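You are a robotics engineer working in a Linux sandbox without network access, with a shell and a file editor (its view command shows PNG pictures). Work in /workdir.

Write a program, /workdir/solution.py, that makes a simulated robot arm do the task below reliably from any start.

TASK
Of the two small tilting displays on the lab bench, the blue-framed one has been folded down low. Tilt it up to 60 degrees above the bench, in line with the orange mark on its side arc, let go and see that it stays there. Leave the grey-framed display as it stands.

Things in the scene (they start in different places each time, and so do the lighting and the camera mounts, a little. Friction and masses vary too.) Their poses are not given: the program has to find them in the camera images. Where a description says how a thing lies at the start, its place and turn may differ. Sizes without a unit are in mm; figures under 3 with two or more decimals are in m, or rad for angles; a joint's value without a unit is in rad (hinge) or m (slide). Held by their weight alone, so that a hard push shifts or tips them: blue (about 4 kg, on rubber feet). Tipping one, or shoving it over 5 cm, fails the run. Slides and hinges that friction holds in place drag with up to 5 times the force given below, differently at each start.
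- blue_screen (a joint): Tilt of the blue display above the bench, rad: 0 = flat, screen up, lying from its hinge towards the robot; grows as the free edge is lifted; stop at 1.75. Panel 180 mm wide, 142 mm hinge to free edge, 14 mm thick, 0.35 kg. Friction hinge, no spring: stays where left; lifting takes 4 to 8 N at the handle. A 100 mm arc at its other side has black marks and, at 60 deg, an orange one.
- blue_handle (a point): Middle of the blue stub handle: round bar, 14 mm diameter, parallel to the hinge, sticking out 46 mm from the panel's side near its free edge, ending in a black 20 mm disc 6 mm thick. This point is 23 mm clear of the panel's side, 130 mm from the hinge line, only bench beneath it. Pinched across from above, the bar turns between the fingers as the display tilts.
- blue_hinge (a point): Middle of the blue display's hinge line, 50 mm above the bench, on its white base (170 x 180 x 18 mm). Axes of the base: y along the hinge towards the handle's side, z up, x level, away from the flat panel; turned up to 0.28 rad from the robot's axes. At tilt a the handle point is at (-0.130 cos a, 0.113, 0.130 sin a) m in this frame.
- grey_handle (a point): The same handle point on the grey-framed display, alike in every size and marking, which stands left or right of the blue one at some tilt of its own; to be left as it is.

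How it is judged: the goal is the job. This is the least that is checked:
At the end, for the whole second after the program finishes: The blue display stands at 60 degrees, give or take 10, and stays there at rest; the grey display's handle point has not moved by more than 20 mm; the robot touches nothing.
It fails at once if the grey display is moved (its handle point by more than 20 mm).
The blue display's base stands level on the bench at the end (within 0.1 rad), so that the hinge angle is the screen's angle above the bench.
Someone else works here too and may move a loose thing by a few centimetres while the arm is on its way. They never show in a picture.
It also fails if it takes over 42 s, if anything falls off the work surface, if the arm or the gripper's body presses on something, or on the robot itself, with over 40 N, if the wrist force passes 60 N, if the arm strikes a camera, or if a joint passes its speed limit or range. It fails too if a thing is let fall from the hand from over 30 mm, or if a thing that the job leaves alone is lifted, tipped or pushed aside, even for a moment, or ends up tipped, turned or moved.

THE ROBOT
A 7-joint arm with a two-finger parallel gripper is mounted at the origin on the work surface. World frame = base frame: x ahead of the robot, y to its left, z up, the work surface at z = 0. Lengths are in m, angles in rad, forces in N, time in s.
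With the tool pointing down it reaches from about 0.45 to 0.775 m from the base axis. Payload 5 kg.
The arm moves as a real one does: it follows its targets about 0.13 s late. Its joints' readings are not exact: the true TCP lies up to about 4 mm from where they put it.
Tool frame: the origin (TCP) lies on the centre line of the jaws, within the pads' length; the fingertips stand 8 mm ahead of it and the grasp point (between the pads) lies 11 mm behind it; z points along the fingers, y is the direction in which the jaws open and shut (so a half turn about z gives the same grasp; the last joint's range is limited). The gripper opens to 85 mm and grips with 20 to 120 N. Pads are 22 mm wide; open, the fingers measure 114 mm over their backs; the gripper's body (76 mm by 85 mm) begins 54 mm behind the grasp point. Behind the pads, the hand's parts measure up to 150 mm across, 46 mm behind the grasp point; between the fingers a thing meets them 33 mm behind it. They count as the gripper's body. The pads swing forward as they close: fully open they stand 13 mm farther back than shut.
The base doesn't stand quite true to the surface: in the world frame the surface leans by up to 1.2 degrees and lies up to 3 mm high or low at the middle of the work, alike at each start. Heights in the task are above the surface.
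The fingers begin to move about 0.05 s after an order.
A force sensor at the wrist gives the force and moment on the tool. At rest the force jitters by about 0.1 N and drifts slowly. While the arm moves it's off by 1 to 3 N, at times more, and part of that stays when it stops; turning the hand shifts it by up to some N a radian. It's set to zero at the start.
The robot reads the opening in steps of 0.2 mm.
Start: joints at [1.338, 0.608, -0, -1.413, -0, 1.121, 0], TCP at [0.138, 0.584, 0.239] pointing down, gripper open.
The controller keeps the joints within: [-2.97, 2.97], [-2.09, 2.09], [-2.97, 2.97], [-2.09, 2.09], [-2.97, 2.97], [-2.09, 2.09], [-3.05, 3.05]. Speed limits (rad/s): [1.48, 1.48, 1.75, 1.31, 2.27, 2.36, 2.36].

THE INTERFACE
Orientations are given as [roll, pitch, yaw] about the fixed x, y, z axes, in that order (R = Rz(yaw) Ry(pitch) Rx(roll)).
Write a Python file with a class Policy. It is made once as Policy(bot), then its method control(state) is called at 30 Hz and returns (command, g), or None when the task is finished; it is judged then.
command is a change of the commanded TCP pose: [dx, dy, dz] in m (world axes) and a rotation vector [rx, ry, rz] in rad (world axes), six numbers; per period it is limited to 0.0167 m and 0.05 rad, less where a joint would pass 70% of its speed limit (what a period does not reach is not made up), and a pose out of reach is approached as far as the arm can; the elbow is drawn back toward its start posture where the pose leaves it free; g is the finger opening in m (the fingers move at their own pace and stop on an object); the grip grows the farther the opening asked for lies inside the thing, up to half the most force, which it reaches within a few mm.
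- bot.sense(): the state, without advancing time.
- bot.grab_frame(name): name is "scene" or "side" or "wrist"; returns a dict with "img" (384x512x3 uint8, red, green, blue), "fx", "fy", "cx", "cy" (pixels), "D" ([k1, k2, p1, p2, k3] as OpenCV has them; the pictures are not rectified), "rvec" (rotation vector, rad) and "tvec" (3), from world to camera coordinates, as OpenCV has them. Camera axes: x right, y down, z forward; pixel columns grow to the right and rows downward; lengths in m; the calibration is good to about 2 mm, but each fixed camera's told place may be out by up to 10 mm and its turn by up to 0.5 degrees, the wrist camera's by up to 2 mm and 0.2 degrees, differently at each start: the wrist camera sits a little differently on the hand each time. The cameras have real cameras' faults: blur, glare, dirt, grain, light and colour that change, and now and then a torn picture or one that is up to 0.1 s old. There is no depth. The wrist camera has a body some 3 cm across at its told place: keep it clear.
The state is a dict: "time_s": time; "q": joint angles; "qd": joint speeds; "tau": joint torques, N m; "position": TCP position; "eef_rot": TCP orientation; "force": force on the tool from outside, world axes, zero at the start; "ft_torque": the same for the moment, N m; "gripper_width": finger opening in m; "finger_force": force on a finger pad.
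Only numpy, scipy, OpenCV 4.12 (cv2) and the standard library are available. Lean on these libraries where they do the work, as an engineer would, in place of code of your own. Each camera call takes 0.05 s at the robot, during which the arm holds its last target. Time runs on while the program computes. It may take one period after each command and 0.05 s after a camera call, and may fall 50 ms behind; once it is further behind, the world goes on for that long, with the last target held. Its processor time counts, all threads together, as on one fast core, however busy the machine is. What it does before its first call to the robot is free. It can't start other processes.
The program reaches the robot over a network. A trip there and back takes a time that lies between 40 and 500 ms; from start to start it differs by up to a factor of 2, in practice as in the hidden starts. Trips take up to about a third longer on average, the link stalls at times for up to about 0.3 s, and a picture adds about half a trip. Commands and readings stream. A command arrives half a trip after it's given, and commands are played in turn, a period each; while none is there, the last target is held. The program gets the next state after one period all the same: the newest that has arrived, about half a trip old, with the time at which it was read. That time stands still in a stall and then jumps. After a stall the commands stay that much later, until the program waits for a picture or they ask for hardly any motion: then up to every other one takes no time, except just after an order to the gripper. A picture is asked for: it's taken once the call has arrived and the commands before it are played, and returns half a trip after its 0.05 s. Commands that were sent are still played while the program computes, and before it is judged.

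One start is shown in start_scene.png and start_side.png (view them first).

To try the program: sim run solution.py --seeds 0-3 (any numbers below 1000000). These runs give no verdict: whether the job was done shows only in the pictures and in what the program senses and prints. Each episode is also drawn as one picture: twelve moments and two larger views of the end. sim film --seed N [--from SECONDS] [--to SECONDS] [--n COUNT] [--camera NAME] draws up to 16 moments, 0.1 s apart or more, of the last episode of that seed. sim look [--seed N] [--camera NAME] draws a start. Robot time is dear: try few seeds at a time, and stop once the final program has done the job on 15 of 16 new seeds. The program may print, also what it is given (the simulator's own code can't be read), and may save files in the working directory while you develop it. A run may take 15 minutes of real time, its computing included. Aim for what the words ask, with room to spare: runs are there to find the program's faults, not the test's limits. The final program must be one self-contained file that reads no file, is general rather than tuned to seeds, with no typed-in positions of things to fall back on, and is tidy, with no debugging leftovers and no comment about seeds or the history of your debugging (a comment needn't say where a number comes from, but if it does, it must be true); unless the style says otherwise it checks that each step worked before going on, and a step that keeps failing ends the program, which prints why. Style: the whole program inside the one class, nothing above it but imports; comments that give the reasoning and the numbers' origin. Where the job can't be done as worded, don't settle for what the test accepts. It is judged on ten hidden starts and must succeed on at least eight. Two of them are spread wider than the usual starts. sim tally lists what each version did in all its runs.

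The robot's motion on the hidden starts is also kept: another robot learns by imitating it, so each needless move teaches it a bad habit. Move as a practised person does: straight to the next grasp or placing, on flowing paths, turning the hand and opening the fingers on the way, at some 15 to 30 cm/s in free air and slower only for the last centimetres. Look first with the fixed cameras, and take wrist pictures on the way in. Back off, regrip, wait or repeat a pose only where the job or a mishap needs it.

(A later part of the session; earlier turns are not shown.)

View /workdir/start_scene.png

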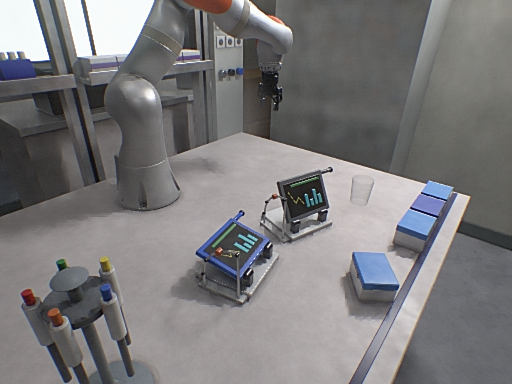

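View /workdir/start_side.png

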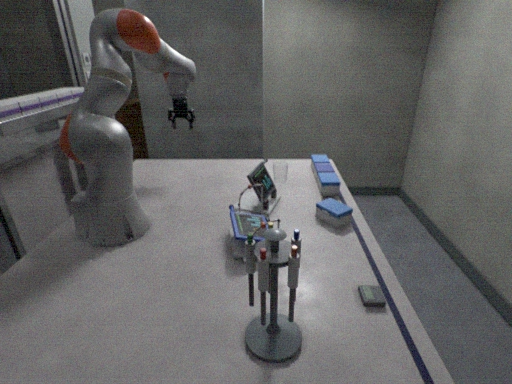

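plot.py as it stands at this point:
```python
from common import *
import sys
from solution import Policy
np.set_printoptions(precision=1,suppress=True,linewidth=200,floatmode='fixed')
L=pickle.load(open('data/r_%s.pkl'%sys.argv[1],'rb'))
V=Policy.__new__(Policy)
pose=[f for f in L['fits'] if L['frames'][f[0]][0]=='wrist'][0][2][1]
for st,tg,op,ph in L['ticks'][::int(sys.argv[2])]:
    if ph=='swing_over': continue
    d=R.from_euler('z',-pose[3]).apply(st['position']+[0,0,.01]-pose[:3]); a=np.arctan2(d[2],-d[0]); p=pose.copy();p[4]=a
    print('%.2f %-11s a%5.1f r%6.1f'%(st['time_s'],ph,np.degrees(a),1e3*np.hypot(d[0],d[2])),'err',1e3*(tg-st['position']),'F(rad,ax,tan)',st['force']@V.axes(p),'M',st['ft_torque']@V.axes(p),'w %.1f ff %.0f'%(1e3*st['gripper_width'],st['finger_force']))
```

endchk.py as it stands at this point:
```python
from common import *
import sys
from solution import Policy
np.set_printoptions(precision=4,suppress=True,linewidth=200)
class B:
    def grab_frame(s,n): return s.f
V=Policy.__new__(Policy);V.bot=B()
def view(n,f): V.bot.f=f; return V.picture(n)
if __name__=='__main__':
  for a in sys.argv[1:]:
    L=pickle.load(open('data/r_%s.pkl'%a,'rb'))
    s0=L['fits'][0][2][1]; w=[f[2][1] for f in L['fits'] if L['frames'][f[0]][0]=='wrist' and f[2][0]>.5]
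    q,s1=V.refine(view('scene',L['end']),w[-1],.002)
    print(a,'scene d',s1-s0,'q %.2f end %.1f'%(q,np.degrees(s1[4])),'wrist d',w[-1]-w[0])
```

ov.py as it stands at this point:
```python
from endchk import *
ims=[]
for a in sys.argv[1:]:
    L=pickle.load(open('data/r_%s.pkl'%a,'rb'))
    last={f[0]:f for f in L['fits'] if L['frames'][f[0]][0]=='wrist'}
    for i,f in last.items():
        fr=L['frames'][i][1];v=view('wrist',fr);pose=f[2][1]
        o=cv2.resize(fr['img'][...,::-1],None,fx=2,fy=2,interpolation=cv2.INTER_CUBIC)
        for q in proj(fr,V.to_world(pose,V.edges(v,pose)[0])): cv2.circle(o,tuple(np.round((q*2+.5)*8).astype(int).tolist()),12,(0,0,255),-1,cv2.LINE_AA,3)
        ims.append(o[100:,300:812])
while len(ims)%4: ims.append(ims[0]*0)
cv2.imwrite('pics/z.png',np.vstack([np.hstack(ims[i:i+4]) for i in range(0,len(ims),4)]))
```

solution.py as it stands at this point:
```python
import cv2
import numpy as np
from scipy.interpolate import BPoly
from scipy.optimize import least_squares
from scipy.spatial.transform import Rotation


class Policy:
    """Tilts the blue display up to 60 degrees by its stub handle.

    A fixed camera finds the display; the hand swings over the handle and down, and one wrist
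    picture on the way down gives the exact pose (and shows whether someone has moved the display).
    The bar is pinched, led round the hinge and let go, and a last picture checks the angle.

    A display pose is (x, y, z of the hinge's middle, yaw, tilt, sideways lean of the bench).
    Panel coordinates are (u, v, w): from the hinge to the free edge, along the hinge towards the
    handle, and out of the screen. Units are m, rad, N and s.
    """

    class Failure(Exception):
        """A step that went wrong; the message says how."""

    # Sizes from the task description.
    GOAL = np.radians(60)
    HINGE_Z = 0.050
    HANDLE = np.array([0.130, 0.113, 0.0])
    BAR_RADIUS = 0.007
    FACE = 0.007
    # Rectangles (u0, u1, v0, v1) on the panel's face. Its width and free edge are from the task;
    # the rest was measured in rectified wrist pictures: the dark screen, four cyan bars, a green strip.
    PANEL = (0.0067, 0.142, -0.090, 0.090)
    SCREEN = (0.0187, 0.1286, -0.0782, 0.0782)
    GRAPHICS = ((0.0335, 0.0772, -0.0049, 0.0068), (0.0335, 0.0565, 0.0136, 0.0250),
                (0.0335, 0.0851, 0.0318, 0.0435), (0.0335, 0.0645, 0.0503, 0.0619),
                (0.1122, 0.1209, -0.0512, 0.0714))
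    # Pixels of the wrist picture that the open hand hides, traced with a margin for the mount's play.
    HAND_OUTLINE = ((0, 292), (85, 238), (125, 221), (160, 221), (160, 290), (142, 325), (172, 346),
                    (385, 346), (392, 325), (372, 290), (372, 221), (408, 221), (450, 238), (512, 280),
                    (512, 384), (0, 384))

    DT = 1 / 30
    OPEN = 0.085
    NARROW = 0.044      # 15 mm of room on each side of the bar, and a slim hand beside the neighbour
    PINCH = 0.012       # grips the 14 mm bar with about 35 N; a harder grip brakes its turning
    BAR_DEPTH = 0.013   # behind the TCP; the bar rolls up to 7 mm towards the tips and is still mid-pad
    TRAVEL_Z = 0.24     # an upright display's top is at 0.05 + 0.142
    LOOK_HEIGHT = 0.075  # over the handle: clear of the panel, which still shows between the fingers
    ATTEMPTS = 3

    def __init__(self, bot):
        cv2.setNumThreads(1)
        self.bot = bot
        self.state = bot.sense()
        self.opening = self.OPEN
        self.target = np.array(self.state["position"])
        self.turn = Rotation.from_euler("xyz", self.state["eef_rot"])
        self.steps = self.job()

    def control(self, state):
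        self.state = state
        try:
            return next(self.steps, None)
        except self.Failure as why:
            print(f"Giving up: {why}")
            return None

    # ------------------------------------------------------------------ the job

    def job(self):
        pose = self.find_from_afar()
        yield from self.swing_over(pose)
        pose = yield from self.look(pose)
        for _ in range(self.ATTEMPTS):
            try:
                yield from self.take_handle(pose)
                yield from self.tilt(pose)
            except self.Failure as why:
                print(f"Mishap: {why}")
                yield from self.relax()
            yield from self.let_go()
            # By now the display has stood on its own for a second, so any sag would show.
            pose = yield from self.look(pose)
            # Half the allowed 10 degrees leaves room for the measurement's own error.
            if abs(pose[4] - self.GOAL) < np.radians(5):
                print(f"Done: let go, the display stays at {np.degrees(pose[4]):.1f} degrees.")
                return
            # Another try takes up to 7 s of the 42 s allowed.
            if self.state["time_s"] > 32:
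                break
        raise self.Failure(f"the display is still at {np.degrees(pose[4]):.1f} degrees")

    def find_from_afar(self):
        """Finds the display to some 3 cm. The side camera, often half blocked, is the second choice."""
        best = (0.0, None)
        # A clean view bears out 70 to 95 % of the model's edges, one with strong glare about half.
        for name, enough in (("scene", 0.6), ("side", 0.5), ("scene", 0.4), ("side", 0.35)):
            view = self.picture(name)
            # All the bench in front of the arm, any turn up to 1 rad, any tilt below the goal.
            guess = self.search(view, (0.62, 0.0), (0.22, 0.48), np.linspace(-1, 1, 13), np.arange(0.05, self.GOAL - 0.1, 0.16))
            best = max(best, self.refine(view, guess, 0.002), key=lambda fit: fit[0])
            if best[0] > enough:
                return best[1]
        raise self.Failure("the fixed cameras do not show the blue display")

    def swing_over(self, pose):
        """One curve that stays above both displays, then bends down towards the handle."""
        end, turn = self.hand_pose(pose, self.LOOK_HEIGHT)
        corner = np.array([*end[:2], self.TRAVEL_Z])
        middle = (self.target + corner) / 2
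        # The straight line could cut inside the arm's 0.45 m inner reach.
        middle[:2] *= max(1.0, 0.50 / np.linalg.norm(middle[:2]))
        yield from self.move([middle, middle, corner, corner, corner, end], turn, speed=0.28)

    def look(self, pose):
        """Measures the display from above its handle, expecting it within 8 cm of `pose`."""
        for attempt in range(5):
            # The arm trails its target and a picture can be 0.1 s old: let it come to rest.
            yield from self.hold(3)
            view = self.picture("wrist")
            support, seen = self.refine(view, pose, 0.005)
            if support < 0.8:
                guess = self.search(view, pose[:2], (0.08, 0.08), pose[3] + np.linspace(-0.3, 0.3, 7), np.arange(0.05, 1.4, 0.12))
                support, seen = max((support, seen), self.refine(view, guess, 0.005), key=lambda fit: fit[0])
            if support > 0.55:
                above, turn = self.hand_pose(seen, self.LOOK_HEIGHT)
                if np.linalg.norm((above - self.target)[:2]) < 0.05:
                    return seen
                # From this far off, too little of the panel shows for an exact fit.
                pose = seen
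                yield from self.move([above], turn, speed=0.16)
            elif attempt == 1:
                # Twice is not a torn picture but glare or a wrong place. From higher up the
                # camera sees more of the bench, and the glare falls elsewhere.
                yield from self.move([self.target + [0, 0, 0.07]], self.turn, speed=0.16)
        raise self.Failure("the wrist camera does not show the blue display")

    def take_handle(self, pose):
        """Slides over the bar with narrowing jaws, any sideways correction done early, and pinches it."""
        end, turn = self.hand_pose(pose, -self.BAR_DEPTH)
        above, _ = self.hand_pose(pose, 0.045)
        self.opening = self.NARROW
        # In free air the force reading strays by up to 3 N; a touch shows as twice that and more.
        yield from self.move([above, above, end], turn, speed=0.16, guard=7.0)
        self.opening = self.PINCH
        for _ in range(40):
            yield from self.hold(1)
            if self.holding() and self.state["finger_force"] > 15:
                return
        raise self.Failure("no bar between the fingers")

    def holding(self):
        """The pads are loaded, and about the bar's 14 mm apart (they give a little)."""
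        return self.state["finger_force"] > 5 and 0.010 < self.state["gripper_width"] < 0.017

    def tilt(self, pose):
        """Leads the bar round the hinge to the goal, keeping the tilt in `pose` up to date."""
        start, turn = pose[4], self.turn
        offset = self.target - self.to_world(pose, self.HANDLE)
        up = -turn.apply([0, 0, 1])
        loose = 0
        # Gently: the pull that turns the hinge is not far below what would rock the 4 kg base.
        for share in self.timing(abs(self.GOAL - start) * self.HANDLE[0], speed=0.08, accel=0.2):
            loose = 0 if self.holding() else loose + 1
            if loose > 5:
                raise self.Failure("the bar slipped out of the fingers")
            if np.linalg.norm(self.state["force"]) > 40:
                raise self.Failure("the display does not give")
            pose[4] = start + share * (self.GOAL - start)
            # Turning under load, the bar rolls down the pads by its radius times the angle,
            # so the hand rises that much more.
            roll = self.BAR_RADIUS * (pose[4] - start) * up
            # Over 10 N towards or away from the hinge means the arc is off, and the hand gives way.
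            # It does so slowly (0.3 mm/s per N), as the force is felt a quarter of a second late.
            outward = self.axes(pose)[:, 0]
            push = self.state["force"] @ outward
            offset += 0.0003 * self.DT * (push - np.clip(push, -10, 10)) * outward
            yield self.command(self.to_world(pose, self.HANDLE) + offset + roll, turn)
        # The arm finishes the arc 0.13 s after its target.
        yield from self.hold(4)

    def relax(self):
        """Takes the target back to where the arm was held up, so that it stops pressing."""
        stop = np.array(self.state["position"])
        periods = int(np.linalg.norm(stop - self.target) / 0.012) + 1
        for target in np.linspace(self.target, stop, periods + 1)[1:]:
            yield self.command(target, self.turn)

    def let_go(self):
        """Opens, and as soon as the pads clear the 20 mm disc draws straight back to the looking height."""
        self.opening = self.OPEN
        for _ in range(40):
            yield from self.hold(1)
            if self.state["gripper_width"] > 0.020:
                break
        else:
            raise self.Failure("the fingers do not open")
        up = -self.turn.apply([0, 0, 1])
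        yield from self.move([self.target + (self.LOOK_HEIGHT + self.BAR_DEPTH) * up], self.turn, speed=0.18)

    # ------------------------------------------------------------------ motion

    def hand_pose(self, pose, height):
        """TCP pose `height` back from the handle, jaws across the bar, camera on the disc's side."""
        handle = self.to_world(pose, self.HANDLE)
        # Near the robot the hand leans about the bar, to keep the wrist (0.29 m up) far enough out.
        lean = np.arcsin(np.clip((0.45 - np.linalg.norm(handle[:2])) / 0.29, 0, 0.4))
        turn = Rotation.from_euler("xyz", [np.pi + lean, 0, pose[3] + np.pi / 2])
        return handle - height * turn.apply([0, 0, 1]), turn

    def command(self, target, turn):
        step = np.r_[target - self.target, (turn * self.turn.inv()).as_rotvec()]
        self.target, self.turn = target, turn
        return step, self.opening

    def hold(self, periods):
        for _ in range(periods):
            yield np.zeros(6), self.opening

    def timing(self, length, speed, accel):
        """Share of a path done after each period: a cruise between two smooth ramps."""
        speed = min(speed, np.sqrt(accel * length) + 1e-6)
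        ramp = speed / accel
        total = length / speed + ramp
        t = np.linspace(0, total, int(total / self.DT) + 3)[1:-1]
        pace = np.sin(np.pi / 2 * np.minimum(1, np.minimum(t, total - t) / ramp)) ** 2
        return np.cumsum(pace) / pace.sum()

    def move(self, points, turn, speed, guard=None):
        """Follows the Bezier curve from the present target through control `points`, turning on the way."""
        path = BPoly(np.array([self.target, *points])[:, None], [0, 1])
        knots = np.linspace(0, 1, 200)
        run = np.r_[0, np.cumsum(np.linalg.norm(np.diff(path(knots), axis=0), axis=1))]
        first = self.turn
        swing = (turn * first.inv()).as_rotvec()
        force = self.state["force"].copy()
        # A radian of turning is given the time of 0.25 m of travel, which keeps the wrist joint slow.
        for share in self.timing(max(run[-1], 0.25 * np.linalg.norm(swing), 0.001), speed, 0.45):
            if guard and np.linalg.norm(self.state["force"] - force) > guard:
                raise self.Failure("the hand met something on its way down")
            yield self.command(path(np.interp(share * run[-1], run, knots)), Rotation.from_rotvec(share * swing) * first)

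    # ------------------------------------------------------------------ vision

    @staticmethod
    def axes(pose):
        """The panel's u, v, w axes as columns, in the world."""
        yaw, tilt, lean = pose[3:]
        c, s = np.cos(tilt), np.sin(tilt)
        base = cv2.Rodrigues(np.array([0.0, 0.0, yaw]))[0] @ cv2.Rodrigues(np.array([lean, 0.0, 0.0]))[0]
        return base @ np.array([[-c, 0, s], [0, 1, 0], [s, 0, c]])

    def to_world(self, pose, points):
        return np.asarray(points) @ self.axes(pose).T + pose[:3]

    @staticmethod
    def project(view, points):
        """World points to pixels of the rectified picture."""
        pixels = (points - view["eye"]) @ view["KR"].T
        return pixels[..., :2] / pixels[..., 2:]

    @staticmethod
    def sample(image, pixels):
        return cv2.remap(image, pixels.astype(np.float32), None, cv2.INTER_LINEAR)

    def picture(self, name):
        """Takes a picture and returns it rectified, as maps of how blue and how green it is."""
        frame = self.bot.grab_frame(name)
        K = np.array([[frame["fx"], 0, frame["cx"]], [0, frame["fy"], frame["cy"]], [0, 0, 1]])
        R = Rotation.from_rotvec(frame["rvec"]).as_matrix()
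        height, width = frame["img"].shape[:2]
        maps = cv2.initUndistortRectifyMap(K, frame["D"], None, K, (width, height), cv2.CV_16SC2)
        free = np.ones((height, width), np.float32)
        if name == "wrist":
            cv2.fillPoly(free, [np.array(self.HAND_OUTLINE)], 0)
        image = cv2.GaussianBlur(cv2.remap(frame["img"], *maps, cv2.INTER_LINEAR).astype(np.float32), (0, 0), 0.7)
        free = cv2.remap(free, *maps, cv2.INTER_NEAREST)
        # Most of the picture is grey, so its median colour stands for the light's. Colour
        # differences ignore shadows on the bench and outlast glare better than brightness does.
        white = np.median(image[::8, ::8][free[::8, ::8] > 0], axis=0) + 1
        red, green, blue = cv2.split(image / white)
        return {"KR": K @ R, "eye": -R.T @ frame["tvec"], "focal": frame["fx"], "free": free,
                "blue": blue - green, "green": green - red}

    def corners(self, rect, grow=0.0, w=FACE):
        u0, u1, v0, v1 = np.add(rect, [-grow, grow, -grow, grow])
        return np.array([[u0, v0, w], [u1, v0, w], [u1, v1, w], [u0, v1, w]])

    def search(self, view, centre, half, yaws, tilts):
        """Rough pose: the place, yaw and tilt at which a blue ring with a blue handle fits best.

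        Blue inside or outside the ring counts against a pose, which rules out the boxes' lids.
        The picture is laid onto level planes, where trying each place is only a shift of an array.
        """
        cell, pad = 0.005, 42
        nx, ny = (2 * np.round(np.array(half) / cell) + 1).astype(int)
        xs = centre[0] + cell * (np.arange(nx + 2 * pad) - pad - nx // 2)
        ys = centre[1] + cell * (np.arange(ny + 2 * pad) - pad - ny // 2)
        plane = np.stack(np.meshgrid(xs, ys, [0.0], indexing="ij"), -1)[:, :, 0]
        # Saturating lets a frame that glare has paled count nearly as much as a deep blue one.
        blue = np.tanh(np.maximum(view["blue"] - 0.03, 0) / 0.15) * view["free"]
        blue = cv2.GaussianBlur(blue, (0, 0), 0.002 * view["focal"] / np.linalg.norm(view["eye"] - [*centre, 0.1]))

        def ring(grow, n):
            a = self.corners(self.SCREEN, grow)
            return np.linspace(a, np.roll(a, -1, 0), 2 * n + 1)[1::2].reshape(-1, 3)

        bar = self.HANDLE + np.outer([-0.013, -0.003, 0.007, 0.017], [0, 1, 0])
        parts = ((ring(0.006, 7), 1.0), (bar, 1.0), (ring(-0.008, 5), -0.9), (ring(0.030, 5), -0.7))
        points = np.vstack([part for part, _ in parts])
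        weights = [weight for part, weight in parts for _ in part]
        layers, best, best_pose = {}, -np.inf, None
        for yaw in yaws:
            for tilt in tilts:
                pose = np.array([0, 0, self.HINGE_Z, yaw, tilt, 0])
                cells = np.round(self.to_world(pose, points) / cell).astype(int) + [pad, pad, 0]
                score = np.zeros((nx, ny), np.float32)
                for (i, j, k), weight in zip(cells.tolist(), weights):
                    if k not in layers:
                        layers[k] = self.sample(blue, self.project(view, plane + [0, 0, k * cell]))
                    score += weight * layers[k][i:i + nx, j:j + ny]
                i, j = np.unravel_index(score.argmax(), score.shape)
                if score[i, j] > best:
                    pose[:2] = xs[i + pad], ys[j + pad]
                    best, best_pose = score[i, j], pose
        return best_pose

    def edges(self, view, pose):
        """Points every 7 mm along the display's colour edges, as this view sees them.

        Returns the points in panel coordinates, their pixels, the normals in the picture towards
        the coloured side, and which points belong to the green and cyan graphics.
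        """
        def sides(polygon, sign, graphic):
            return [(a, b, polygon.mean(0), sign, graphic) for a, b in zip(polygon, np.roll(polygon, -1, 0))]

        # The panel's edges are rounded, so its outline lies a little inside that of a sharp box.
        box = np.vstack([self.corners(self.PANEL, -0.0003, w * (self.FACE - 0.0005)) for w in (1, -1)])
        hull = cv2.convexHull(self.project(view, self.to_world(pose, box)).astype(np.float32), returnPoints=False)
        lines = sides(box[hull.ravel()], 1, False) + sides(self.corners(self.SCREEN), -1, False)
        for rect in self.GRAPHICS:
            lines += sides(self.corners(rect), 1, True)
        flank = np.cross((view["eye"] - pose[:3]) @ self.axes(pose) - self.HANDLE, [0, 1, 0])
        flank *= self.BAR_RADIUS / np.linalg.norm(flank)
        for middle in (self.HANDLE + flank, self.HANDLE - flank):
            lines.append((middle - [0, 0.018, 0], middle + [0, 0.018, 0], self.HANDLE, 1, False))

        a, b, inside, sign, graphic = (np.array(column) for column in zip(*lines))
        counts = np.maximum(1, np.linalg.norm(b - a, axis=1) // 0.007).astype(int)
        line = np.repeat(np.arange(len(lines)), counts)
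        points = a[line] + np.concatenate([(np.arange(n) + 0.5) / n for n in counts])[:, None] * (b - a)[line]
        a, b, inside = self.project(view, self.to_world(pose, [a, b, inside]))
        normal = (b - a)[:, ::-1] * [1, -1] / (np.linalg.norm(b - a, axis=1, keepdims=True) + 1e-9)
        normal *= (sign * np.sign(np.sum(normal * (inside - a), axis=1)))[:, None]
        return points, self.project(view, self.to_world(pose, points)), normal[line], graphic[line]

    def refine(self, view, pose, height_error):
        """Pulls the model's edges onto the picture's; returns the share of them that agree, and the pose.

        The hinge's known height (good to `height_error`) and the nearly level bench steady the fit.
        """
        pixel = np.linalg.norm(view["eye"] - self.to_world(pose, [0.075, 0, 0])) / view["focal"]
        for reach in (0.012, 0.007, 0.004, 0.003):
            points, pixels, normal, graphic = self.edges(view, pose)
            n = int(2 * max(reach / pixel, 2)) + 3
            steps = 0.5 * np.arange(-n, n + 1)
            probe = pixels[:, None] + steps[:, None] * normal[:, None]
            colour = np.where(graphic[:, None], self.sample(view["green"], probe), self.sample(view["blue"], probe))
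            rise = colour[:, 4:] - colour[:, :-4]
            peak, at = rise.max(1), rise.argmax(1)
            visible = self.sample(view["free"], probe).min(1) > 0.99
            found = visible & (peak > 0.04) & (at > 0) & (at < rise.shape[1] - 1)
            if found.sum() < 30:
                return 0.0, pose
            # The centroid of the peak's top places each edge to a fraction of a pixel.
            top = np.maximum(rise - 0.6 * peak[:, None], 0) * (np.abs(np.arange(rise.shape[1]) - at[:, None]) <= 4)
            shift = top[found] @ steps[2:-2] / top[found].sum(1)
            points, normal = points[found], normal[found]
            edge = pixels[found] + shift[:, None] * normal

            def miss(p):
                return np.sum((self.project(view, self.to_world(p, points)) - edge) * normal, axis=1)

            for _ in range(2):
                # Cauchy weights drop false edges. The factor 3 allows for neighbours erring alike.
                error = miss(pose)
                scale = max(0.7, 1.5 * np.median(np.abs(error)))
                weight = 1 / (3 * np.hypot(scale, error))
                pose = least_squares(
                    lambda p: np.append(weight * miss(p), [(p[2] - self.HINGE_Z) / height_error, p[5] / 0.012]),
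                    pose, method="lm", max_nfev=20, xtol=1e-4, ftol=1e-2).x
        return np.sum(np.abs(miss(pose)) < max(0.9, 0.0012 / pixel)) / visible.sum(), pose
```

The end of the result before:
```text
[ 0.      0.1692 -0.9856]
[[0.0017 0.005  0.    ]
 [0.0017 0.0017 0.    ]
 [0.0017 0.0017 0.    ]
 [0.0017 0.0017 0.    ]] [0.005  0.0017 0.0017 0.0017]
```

```bash
cd /workdir; sed -i 's/if support > 0.55:/if support > 0.5:/' solution.py
mk(){ cat solution.py dbg_tail.py > $1; cat >> $1; }
mk fa.py <<'E'
_Q=Policy
class Policy(_Q):
    def find_from_afar(s): return super().find_from_afar()+[.04,.045,0,.15,0,0]
E
mk fb.py <<'E'
_Q=Policy
class Policy(_Q):
    n=0
    def take_handle(s,pose):
        s.n+=1
        if s.n==1: pose[:2]+=[.005,-.028]
        yield from super().take_handle(pose)
E
mk fc.py <<'E'
_Q=Policy
class Policy(_Q):
    n=0
    def tilt(s,pose):
        for i,c in enumerate(super().tilt(pose)):
            yield c
            if i==20 and s.n==0:
                s.n=1
                yield from s.hold(12); s.bot.grab_frame('wrist'); print('held',s.state['force'])
                s.opening=.022
                yield from s.hold(15); s.bot.grab_frame('wrist')
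E
sim run fa.py --seeds 7; sim run fb.py --seeds 8;  sim run fc.py --seeds 12
```

```text
seed 7: ran (10.05 s, 0.12 s of it while the program computed)
  peaks (forces smoothed over 0.04 s; joint_speed as a share of its limit): {'wrist_N': 17.47, 'joint_speed': 0.34}
  printed:
    t 0.00 scene fit 0.92 [ 0.6921 -0.1405  0.0493 -0.0459  0.288   0.003 ] handle [ 0.5728 -0.022   0.0866]
    t 3.79 wrist fit 0.00 [ 0.7321 -0.0955  0.0493  0.1041  0.288   0.003 ] handle [0.5964 0.0038 0.0866]
    t 3.79 wrist fit 0.94 [ 0.6988 -0.1503  0.0469 -0.0355  0.339  -0.0021] handle [ 0.5803 -0.033   0.0899]
    t 8.40 wrist fit 0.92 [ 0.6985 -0.1483  0.0457 -0.0447  1.0334  0.0091] handle [ 0.6371 -0.0334  0.1584]
    Done: let go, the display stays at 59.2 degrees.
    peak F in tilt 17.8
    log 1799217492971
seed 7 drawn, picture: /workdir/pics/film_27_7.png
1 run
seed 8: ran (12.89 s, 0.15 s of it while the program computed)
  peaks (forces smoothed over 0.04 s; joint_speed as a share of its limit): {'wrist_N': 21.86, 'joint_speed': 0.33}
  printed:
    t 0.00 scene fit 0.67 [ 0.5826  0.2535  0.0498  0.1856  0.3225 -0.0008] handle [0.4406 0.3418 0.091 ]
    t 2.54 wrist fit 0.98 [0.5717 0.2561 0.0541 0.1992 0.3361 0.0015] handle [0.429  0.3425 0.0972]
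    Mishap: no bar between the fingers
    t 6.19 wrist fit 0.52 [0.5781 0.2199 0.0526 0.1864 0.1354 0.0017] handle [0.4306 0.307  0.0704]
    t 6.19 wrist fit 0.96 [0.5713 0.2564 0.0537 0.1876 0.132  0.0043] handle [0.4236 0.3433 0.0713]
    t 11.02 wrist fit 0.93 [0.5729 0.2548 0.0514 0.1847 1.0256 0.0062] handle [0.486  0.3528 0.1633]
    Done: let go, the display stays at 58.8 degrees.
    peak F in tilt 13.6
    log 1799217529861
seed 8 drawn, picture: /workdir/pics/film_28_8.png
1 run
seed 12: ran (13.39 s, 0.08 s of it while the program computed)
  peaks (forces smoothed over 0.04 s; joint_speed as a share of its limit): {'wrist_N': 16.08, 'joint_speed': 0.34}
  printed:
    t 0.00 scene fit 0.79 [ 0.5445 -0.1375  0.0492  0.0503  0.4092 -0.002 ] handle [ 0.4197 -0.0305  0.1007]
    t 3.56 wrist fit 0.98 [ 0.5368 -0.1361  0.0465  0.0548  0.5262  0.0035] handle [ 0.4184 -0.0297  0.1122]
    held [  0.5055  -8.2912 -13.4783]
    Mishap: the bar slipped out of the fingers
    t 8.20 wrist fit 0.91 [ 0.5352 -0.1363  0.047   0.0412  0.8491  0.0047] handle [ 0.4448 -0.0273  0.1451]
    t 11.78 wrist fit 0.91 [ 0.5364 -0.1371  0.047   0.0358  1.0309  0.003 ] handle [ 0.4656 -0.0269  0.1588]
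    Done: let go, the display stays at 59.1 degrees.
    peak F in tilt 16.3
    log 1799217564739
seed 12 drawn, picture: /workdir/pics/film_29_12.png
1 run
```

```bash
cd /workdir; python3 plot.py 1799217564739 3 | sed -n 14,42p; python3 - <<'E'
from endchk import *
L=pickle.load(open('data/r_1799217564739.pkl','rb'))
a,b=[L['frames'][i][1]['img'][...,::-1] for i in (2,3)]
m=np.dstack([a[...,1],a[...,1],b[...,1]])
cv2.imwrite('pics/z.png',cv2.resize(np.hstack([a[:,60:460],b[:,60:460],m[:,60:460]]),None,fx=1.6,fy=1.6))
E
```

View /workdir/pics/z.png

```text
5.09 tilt        a 28.9 r 130.0 err [ 0.1 -0.0 -0.0] F(rad,ax,tan) [ 3.3 -0.0  3.5] M [-0.0  0.2 -0.1] w 12.8 ff 36
5.19 tilt        a 28.9 r 130.0 err [0.6 0.0 1.0] F(rad,ax,tan) [ 3.4 -0.0  3.2] M [-0.0  0.2 -0.1] w 12.8 ff 37
5.29 tilt        a 28.9 r 130.0 err [2.5 0.1 4.1] F(rad,ax,tan) [ 1.6 -0.5 -0.9] M [ 0.1  0.2 -0.1] w 12.8 ff 36
5.39 tilt        a 29.3 r 130.1 err [5.6 0.3 8.8] F(rad,ax,tan) [-3.7 -1.2 -8.8] M [ 0.2 -0.1 -0.2] w 12.8 ff 36
5.49 tilt        a 30.8 r 130.1 err [ 8.4  0.5 12.4] F(rad,ax,tan) [ -5.2  -2.4 -10.6] M [ 0.4 -0.1 -0.3] w 12.8 ff 36
5.59 tilt        a 33.4 r 130.1 err [10.2  0.6 13.7] F(rad,ax,tan) [ -6.1  -4.9 -11.3] M [ 0.8  0.1 -0.5] w 12.8 ff 36
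5.69 tilt        a 36.7 r 130.1 err [11.3  0.9 13.6] F(rad,ax,tan) [ -5.8  -6.5 -11.1] M [ 1.1  0.3 -0.7] w 12.8 ff 35
5.78 tilt        a 39.9 r 130.1 err [10.6  0.9 11.7] F(rad,ax,tan) [-4.8 -7.5 -9.9] M [ 1.3  0.4 -0.9] w 12.8 ff 35
5.89 tilt        a 43.7 r 130.2 err [4.9 0.6 5.2] F(rad,ax,tan) [-8.0 -7.8 -9.4] M [ 1.2  0.1 -1.0] w 12.8 ff 35
5.99 tilt        a 46.0 r 130.3 err [1.3 0.4 1.5] F(rad,ax,tan) [-10.0  -8.6  -9.6] M [ 1.2 -0.0 -1.1] w 12.8 ff 35
6.08 tilt        a 46.5 r 130.4 err [0.5 0.5 0.6] F(rad,ax,tan) [-9.1 -8.4 -9.0] M [ 1.2 -0.1 -1.1] w 12.8 ff 35
6.19 tilt        a 46.6 r 130.4 err [0.3 0.4 0.3] F(rad,ax,tan) [-9.8 -8.4 -9.2] M [ 1.2 -0.2 -1.1] w 12.8 ff 35
6.43 tilt        a 46.7 r 130.4 err [0.2 0.4 0.3] F(rad,ax,tan) [-10.1  -8.4  -9.3] M [ 1.2 -0.2 -1.1] w 12.8 ff 35
6.53 tilt        a 46.8 r 130.4 err [-0.0  0.0  0.0] F(rad,ax,tan) [ 0.2  0.1 -0.2] M [-0.0 -0.1 -0.0] w 21.8 ff 0
6.63 tilt        a 46.8 r 130.5 err [-0.0 -0.0 -0.0] F(rad,ax,tan) [ 0.2 -0.1 -0.1] M [-0.0 -0.1  0.0] w 22.0 ff 0
6.73 tilt        a 46.8 r 130.5 err [-0.0  0.0 -0.0] F(rad,ax,tan) [ 0.2 -0.1 -0.1] M [-0.0 -0.1 -0.0] w 22.0 ff 0
6.83 tilt        a 46.8 r 130.4 err [1.9 0.1 1.9] F(rad,ax,tan) [ 0.2 -0.1 -0.1] M [-0.0 -0.1  0.0] w 22.0 ff 0
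7.03 tilt        a 46.8 r 130.4 err [7.8 0.4 7.2] F(rad,ax,tan) [ 0.3 -0.0 -0.1] M [-0.0 -0.1  0.0] w 22.0 ff 0
7.17 let_go      a 47.6 r 130.5 err [-0.4 -0.0 -0.3] F(rad,ax,tan) [ 0.2 -0.1 -0.2] M [ 0.0 -0.2  0.0] w 22.0 ff 0
7.27 let_go      a 49.0 r 130.6 err [-2.4 -0.1 -1.2] F(rad,ax,tan) [ 0.7 -0.0 -1.4] M [-0.0 -0.1  0.0] w 22.0 ff 0
7.38 let_go      a 49.6 r 130.5 err [-3.1 -0.2  3.7] F(rad,ax,tan) [ 0.4 -0.1  0.5] M [-0.0 -0.2  0.0] w 23.5 ff 0
7.47 let_go      a 48.0 r 130.7 err [ 1.1  0.0 17.9] F(rad,ax,tan) [ 0.2  0.0 -0.6] M [-0.0 -0.1  0.0] w 37.7 ff 0
7.58 let_go      a 48.4 r 132.4 err [ 3.3  0.2 32.3] F(rad,ax,tan) [-0.6 -0.1 -0.6] M [ 0.0 -0.1  0.0] w 52.7 ff 0
7.67 let_go      a 50.5 r 137.4 err [ 4.6  0.2 42.3] F(rad,ax,tan) [-0.8 -0.2 -0.9] M [ 0.0 -0.1 -0.0] w 67.2 ff 0
7.78 let_go      a 54.0 r 146.4 err [ 4.9  0.2 46.1] F(rad,ax,tan) [-0.6 -0.0 -0.3] M [-0.0 -0.1 -0.0] w 80.8 ff 0
7.88 let_go      a 57.9 r 158.4 err [ 4.4  0.2 42.3] F(rad,ax,tan) [-0.8 -0.1  0.1] M [-0.0 -0.1  0.0] w 85.1 ff 0
7.97 let_go      a 61.1 r 170.7 err [ 3.3  0.1 32.9] F(rad,ax,tan) [ 0.6  0.5 -0.1] M [-0.0 -0.1 -0.0] w 85.1 ff 0
8.07 let_go      a 64.1 r 184.4 err [ 1.6  0.1 17.7] F(rad,ax,tan) [ 0.9  0.3 -0.1] M [-0.0 -0.1 -0.0] w 85.1 ff 0
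8.18 look        a 65.7 r 193.6 err [0.5 0.1 7.1] F(rad,ax,tan) [0.5 0.2 0.5] M [ 0.0 -0.1  0.0] w 85.1 ff 0
```

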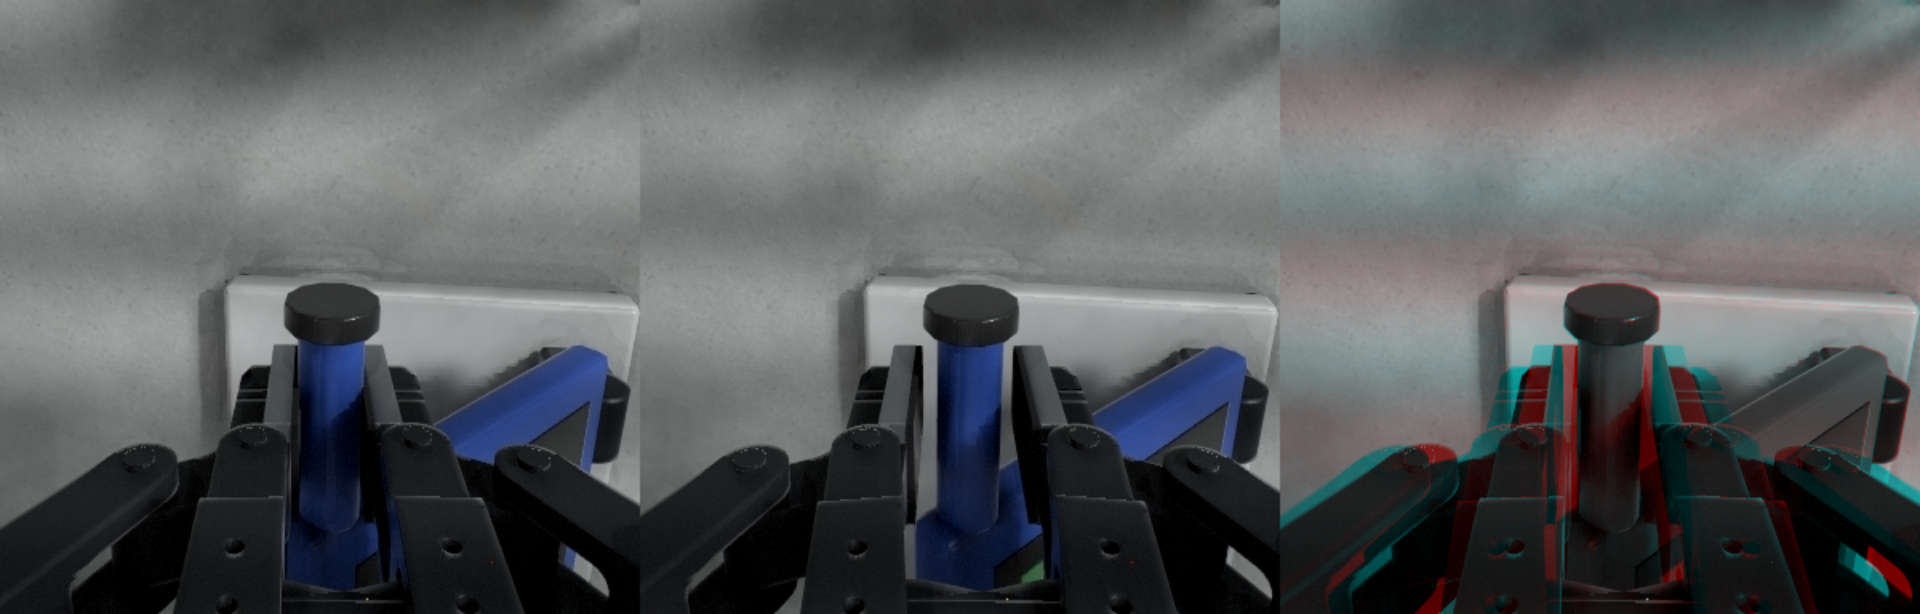

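```bash
cd /workdir; sed -i 's/if support > 0.5:/if support > 0.55:/' solution.py
python3 - <<'E'
s=open('solution.py').read()
s=s.replace('''            if support < 0.8:
''','''            # A right fit bears out 65 to 95 % of the edges; one caught on the wrong edges, up to half.
            if support < 0.8:
''')
s=s.replace('''    def command(self, target, turn):
''','''    def command(self, target, turn):
        """The step from the last commanded pose to this one. No step is large enough to be clipped."""
''').replace(" No step is large enough to be clipped.","")
open('solution.py','w').write(s)
E
sed -n 1,75p solution.py; sim run solution.py --seeds 100-107
```

```text
import cv2
import numpy as np
from scipy.interpolate import BPoly
from scipy.optimize import least_squares
from scipy.spatial.transform import Rotation


class Policy:
    """Tilts the blue display up to 60 degrees by its stub handle.

    A fixed camera finds the display; the hand swings over the handle and down, and one wrist
    picture on the way down gives the exact pose (and shows whether someone has moved the display).
    The bar is pinched, led round the hinge and let go, and a last picture checks the angle.

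    A display pose is (x, y, z of the hinge's middle, yaw, tilt, sideways lean of the bench).
    Panel coordinates are (u, v, w): from the hinge to the free edge, along the hinge towards the
    handle, and out of the screen. Units are m, rad, N and s.
    """

    class Failure(Exception):
        """A step that went wrong; the message says how."""

    # Sizes from the task description.
    GOAL = np.radians(60)
    HINGE_Z = 0.050
    HANDLE = np.array([0.130, 0.113, 0.0])
    BAR_RADIUS = 0.007
    FACE = 0.007
    # Rectangles (u0, u1, v0, v1) on the panel's face. Its width and free edge are from the task;
    # the rest was measured in rectified wrist pictures: the dark screen, four cyan bars, a green strip.
    PANEL = (0.0067, 0.142, -0.090, 0.090)
    SCREEN = (0.0187, 0.1286, -0.0782, 0.0782)
    GRAPHICS = ((0.0335, 0.0772, -0.0049, 0.0068), (0.0335, 0.0565, 0.0136, 0.0250),
                (0.0335, 0.0851, 0.0318, 0.0435), (0.0335, 0.0645, 0.0503, 0.0619),
                (0.1122, 0.1209, -0.0512, 0.0714))
    # Pixels of the wrist picture that the open hand hides, traced with a margin for the mount's play.
    HAND_OUTLINE = ((0, 292), (85, 238), (125, 221), (160, 221), (160, 290), (142, 325), (172, 346),
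                    (385, 346), (392, 325), (372, 290), (372, 221), (408, 221), (450, 238), (512, 280),
                    (512, 384), (0, 384))

    DT = 1 / 30
    OPEN = 0.085
    NARROW = 0.044      # 15 mm of room on each side of the bar, and a slim hand beside the neighbour
    PINCH = 0.012       # grips the 14 mm bar with about 35 N; a harder grip brakes its turning
    BAR_DEPTH = 0.013   # behind the TCP; the bar rolls up to 7 mm towards the tips and is still mid-pad
    TRAVEL_Z = 0.24     # an upright display's top is at 0.05 + 0.142
    LOOK_HEIGHT = 0.075  # over the handle: clear of the panel, which still shows between the fingers
    ATTEMPTS = 3

    def __init__(self, bot):
        cv2.setNumThreads(1)
        self.bot = bot
        self.state = bot.sense()
        self.opening = self.OPEN
        self.target = np.array(self.state["position"])
        self.turn = Rotation.from_euler("xyz", self.state["eef_rot"])
        self.steps = self.job()

    def control(self, state):
        self.state = state
        try:
            return next(self.steps, None)
        except self.Failure as why:
            print(f"Giving up: {why}")
            return None

    # ------------------------------------------------------------------ the job

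    def job(self):
        pose = self.find_from_afar()
        yield from self.swing_over(pose)
        pose = yield from self.look(pose)
        for _ in range(self.ATTEMPTS):
            try:
                yield from self.take_handle(pose)
seed 100: ran (9.07 s)
  peaks (forces smoothed over 0.04 s; joint_speed as a share of its limit): {'wrist_N': 17.68, 'joint_speed': 0.31}
  printed:
    Done: let go, the display stays at 59.4 degrees.
seed 101: ran (10.05 s)
  peaks (forces smoothed over 0.04 s; joint_speed as a share of its limit): {'wrist_N': 18.28, 'joint_speed': 0.36}
  printed:
    Done: let go, the display stays at 59.9 degrees.
seed 102: ran (8.49 s)
  peaks (forces smoothed over 0.04 s; joint_speed as a share of its limit): {'wrist_N': 18.93, 'joint_speed': 0.33}
  printed:
    Done: let go, the display stays at 59.7 degrees.
seed 103: ran (10.61 s)
  peaks (forces smoothed over 0.04 s; joint_speed as a share of its limit): {'wrist_N': 17.6, 'joint_speed': 0.39}
  printed:
    Done: let go, the display stays at 59.9 degrees.
seed 104: ran (8.27 s)
  peaks (forces smoothed over 0.04 s; joint_speed as a share of its limit): {'wrist_N': 17.42, 'joint_speed': 0.31}
  printed:
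    Done: let go, the display stays at 59.2 degrees.
seed 105: ran (8.91 s, 0.06 s of it while the program computed)
  peaks (forces smoothed over 0.04 s; joint_speed as a share of its limit): {'wrist_N': 18.03, 'joint_speed': 0.33}
  printed:
    Done: let go, the display stays at 59.6 degrees.
seed 106: ran (10.27 s, 0.06 s of it while the program computed)
  peaks (forces smoothed over 0.04 s; joint_speed as a share of its limit): {'wrist_N': 17.09, 'joint_speed': 0.35}
  printed:
    Done: let go, the display stays at 59.7 degrees.
seed 107: ran (8.43 s, 0.07 s of it while the program computed)
  peaks (forces smoothed over 0.04 s; joint_speed as a share of its limit): {'wrist_N': 16.29, 'joint_speed': 0.32}
  printed:
    Done: let go, the display stays at 59.4 degrees.
seed 100 drawn, picture: /workdir/pics/film_37_100.png
seed 101 drawn, picture: /workdir/pics/film_37_101.png
seed 102 drawn, picture: /workdir/pics/film_37_102.png
seed 103 drawn, picture: /workdir/pics/film_37_103.png
seed 104 drawn, picture: /workdir/pics/film_37_104.png
seed 105 drawn, picture: /workdir/pics/film_37_105.png
seed 106 drawn, picture: /workdir/pics/film_37_106.png
seed 107 drawn, picture: /workdir/pics/film_37_107.png
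8 run
```

```bash
cd /workdir; sim run solution.py --seeds 108-115 | grep -v -e drawn -e printed; sim tally; python3 - <<'E'
import cv2,glob,numpy as np
T=[]
for s in range(100,116):
    im=cv2.imread(glob.glob('pics/film_*_%d.png'%s)[0])
    a=cv2.resize(im[40:225,60:280],(330,278));b=cv2.resize(im[490:675,960:1180],(330,278));c=cv2.resize(im[775:1075,780:1020],(222,278))
    T.append(np.hstack([a,b,c]))
for k in (0,1): cv2.imwrite('pics/e%d.png'%k,np.vstack([np.hstack(T[i:i+2]) for i in range(8*k,8*k+8,2)]))
E
```

View /workdir/pics/e0.png

View /workdir/pics/e1.png

```text
seed 108: ran (8.57 s)
  peaks (forces smoothed over 0.04 s; joint_speed as a share of its limit): {'wrist_N': 17.86, 'joint_speed': 0.32}
    Done: let go, the display stays at 59.4 degrees.
seed 109: ran (9.75 s, 0.07 s of it while the program computed)
  peaks (forces smoothed over 0.04 s; joint_speed as a share of its limit): {'wrist_N': 19.06, 'joint_speed': 0.34}
    Done: let go, the display stays at 59.7 degrees.
seed 110: ran (9.56 s, 0.07 s of it while the program computed)
  peaks (forces smoothed over 0.04 s; joint_speed as a share of its limit): {'wrist_N': 17.39, 'joint_speed': 0.35}
    Done: let go, the display stays at 59.5 degrees.
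seed 111: ran (9.1 s, 0.07 s of it while the program computed)
  peaks (forces smoothed over 0.04 s; joint_speed as a share of its limit): {'wrist_N': 18.03, 'joint_speed': 0.35}
    Done: let go, the display stays at 59.6 degrees.
seed 112: ran (8.27 s, 0.07 s of it while the program computed)
  peaks (forces smoothed over 0.04 s; joint_speed as a share of its limit): {'wrist_N': 16.48, 'joint_speed': 0.31}
    Done: let go, the display stays at 59.3 degrees.
seed 113: ran (8.8 s, 0.07 s of it while the program computed)
  peaks (forces smoothed over 0.04 s; joint_speed as a share of its limit): {'wrist_N': 17.75, 'joint_speed': 0.31}
    Done: let go, the display stays at 59.1 degrees.
seed 114: ran (10.56 s, 0.07 s of it while the program computed)
  peaks (forces smoothed over 0.04 s; joint_speed as a share of its limit): {'wrist_N': 18.79, 'joint_speed': 0.38}
    Done: let go, the display stays at 60.6 degrees.
seed 115: ran (10.71 s, 0.07 s of it while the program computed)
  peaks (forces smoothed over 0.04 s; joint_speed as a share of its limit): {'wrist_N': 19.59, 'joint_speed': 0.39}
    Done: let go, the display stays at 59.9 degrees.
8 run
version 1, probe.py: 16 runs, on seeds 0-15; peak wrist force 0 N, highest fall 0 mm, largest shift of a thing to be left alone 0 mm
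version 2, probe2.py: 2 runs, on seeds 4-5; peak wrist force 3 N, highest fall 0 mm, largest shift of a thing to be left alone 0 mm
version 3, dbg.py: 4 runs, on seeds 0-3; peak wrist force 18 N, highest fall 0 mm, largest shift of a thing to be left alone 0 mm
version 4, dbg.py: 4 runs, on seeds 3-6; peak wrist force 16 N, highest fall 0 mm, largest shift of a thing to be left alone 0 mm
version 5, fa.py: 1 runs, on seeds 7; peak wrist force 18 N, highest fall 0 mm, largest shift of a thing to be left alone 0 mm
version 6, fb.py: 1 runs, on seeds 8; peak wrist force 22 N, highest fall 0 mm, largest shift of a thing to be left alone 0 mm
version 7, fc.py: 1 runs, on seeds 12; peak wrist force 16 N, highest fall 0 mm, largest shift of a thing to be left alone 0 mm
version 8, solution.py as it stands: 16 runs, on seeds 100-115; peak wrist force 20 N, highest fall 0 mm, largest shift of a thing to be left alone 0 mm
```

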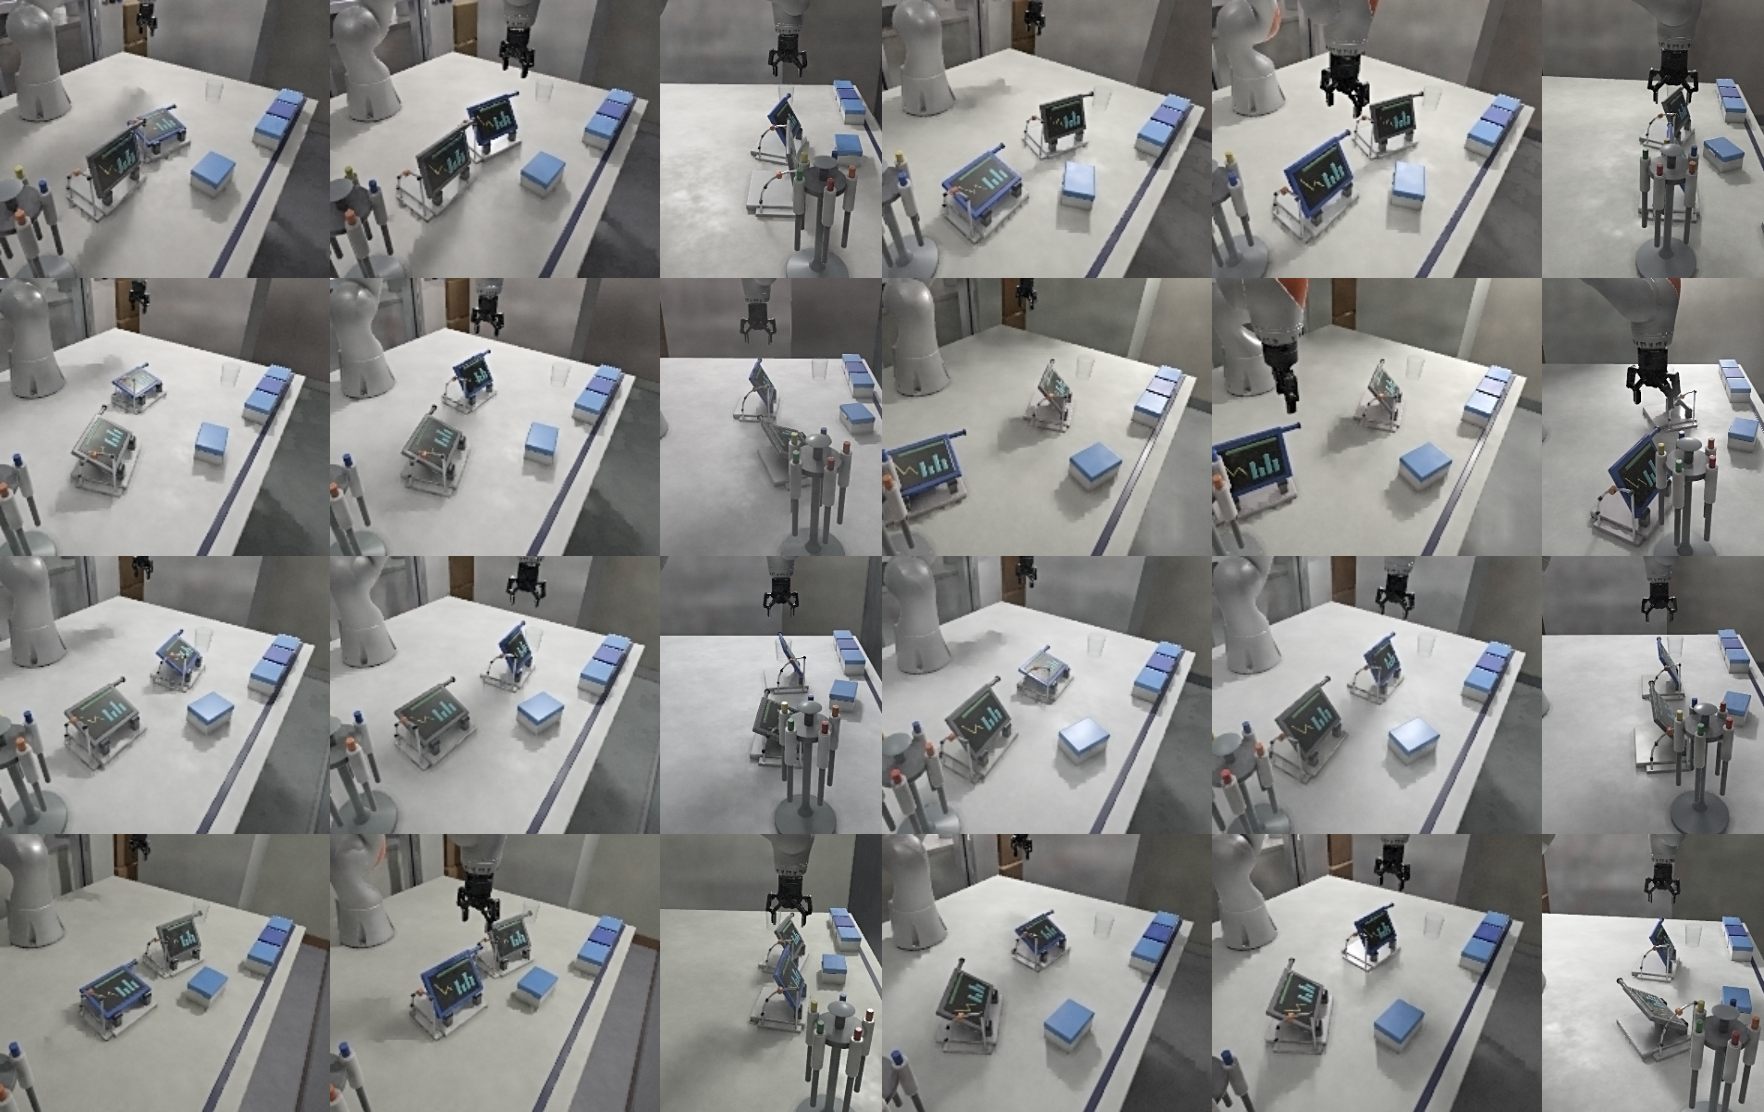

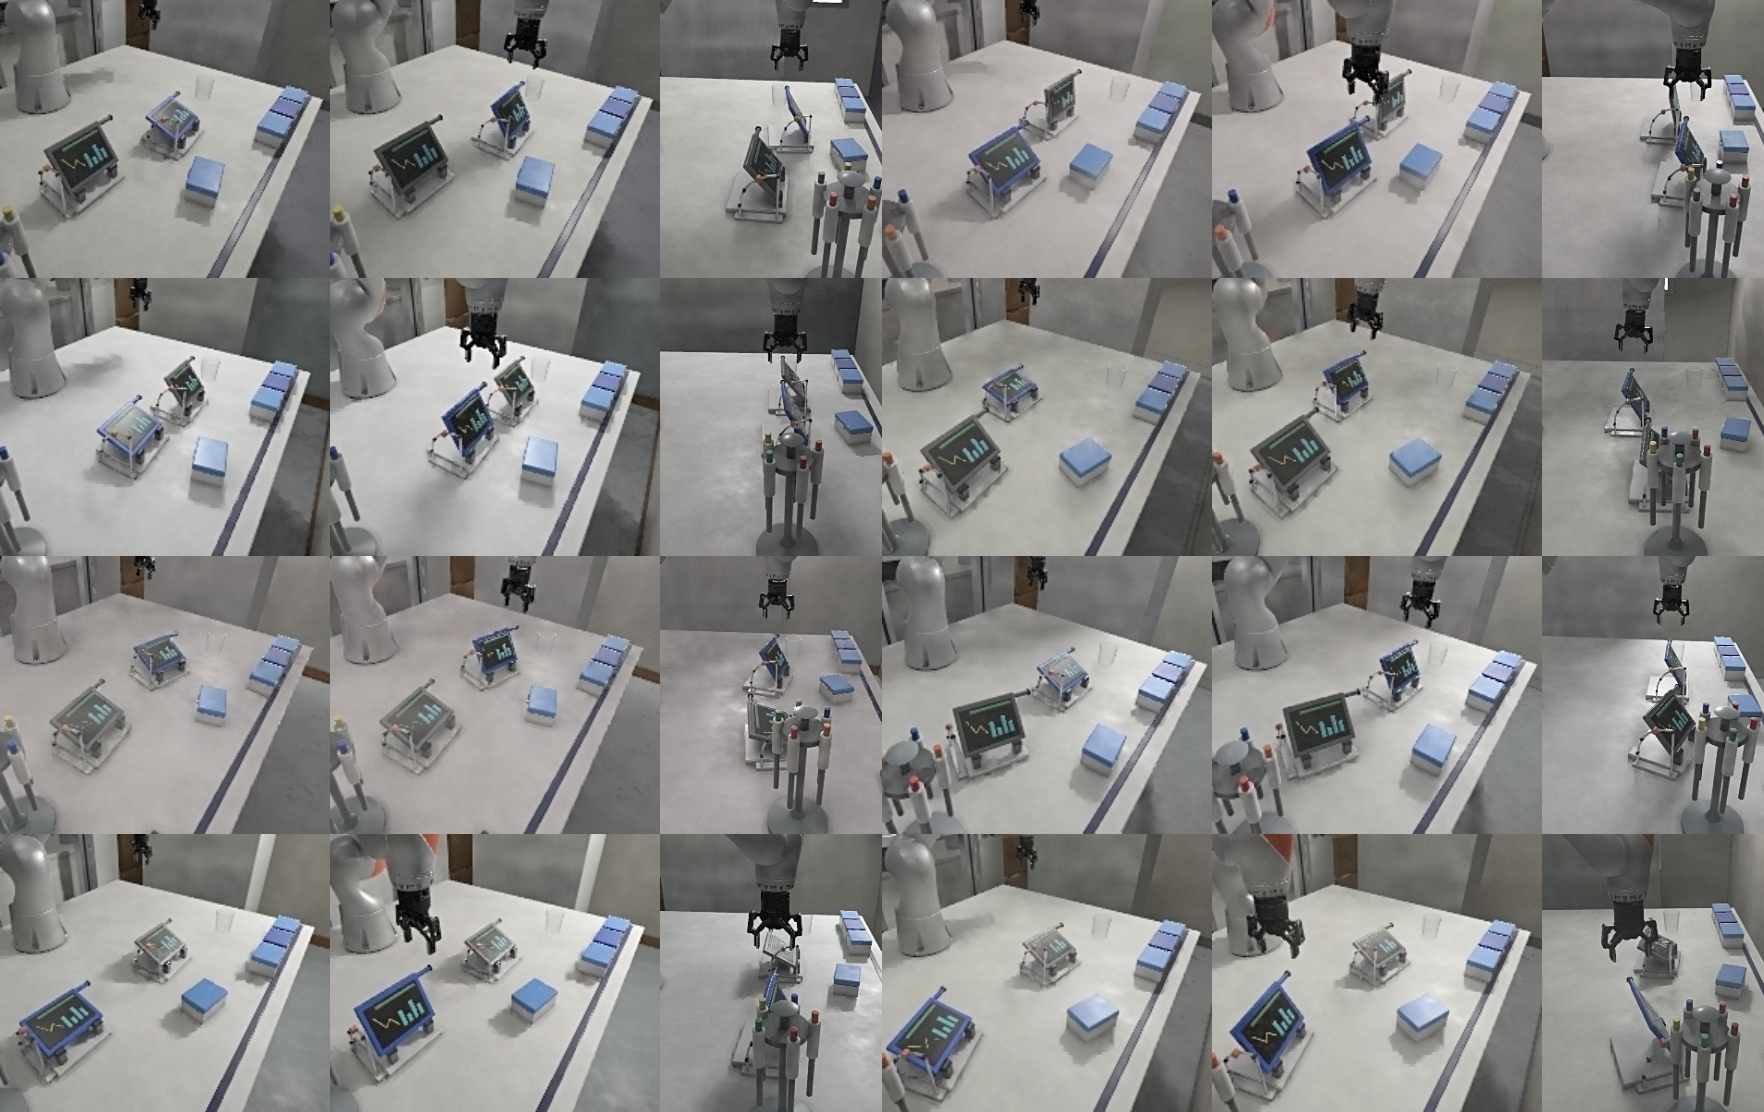

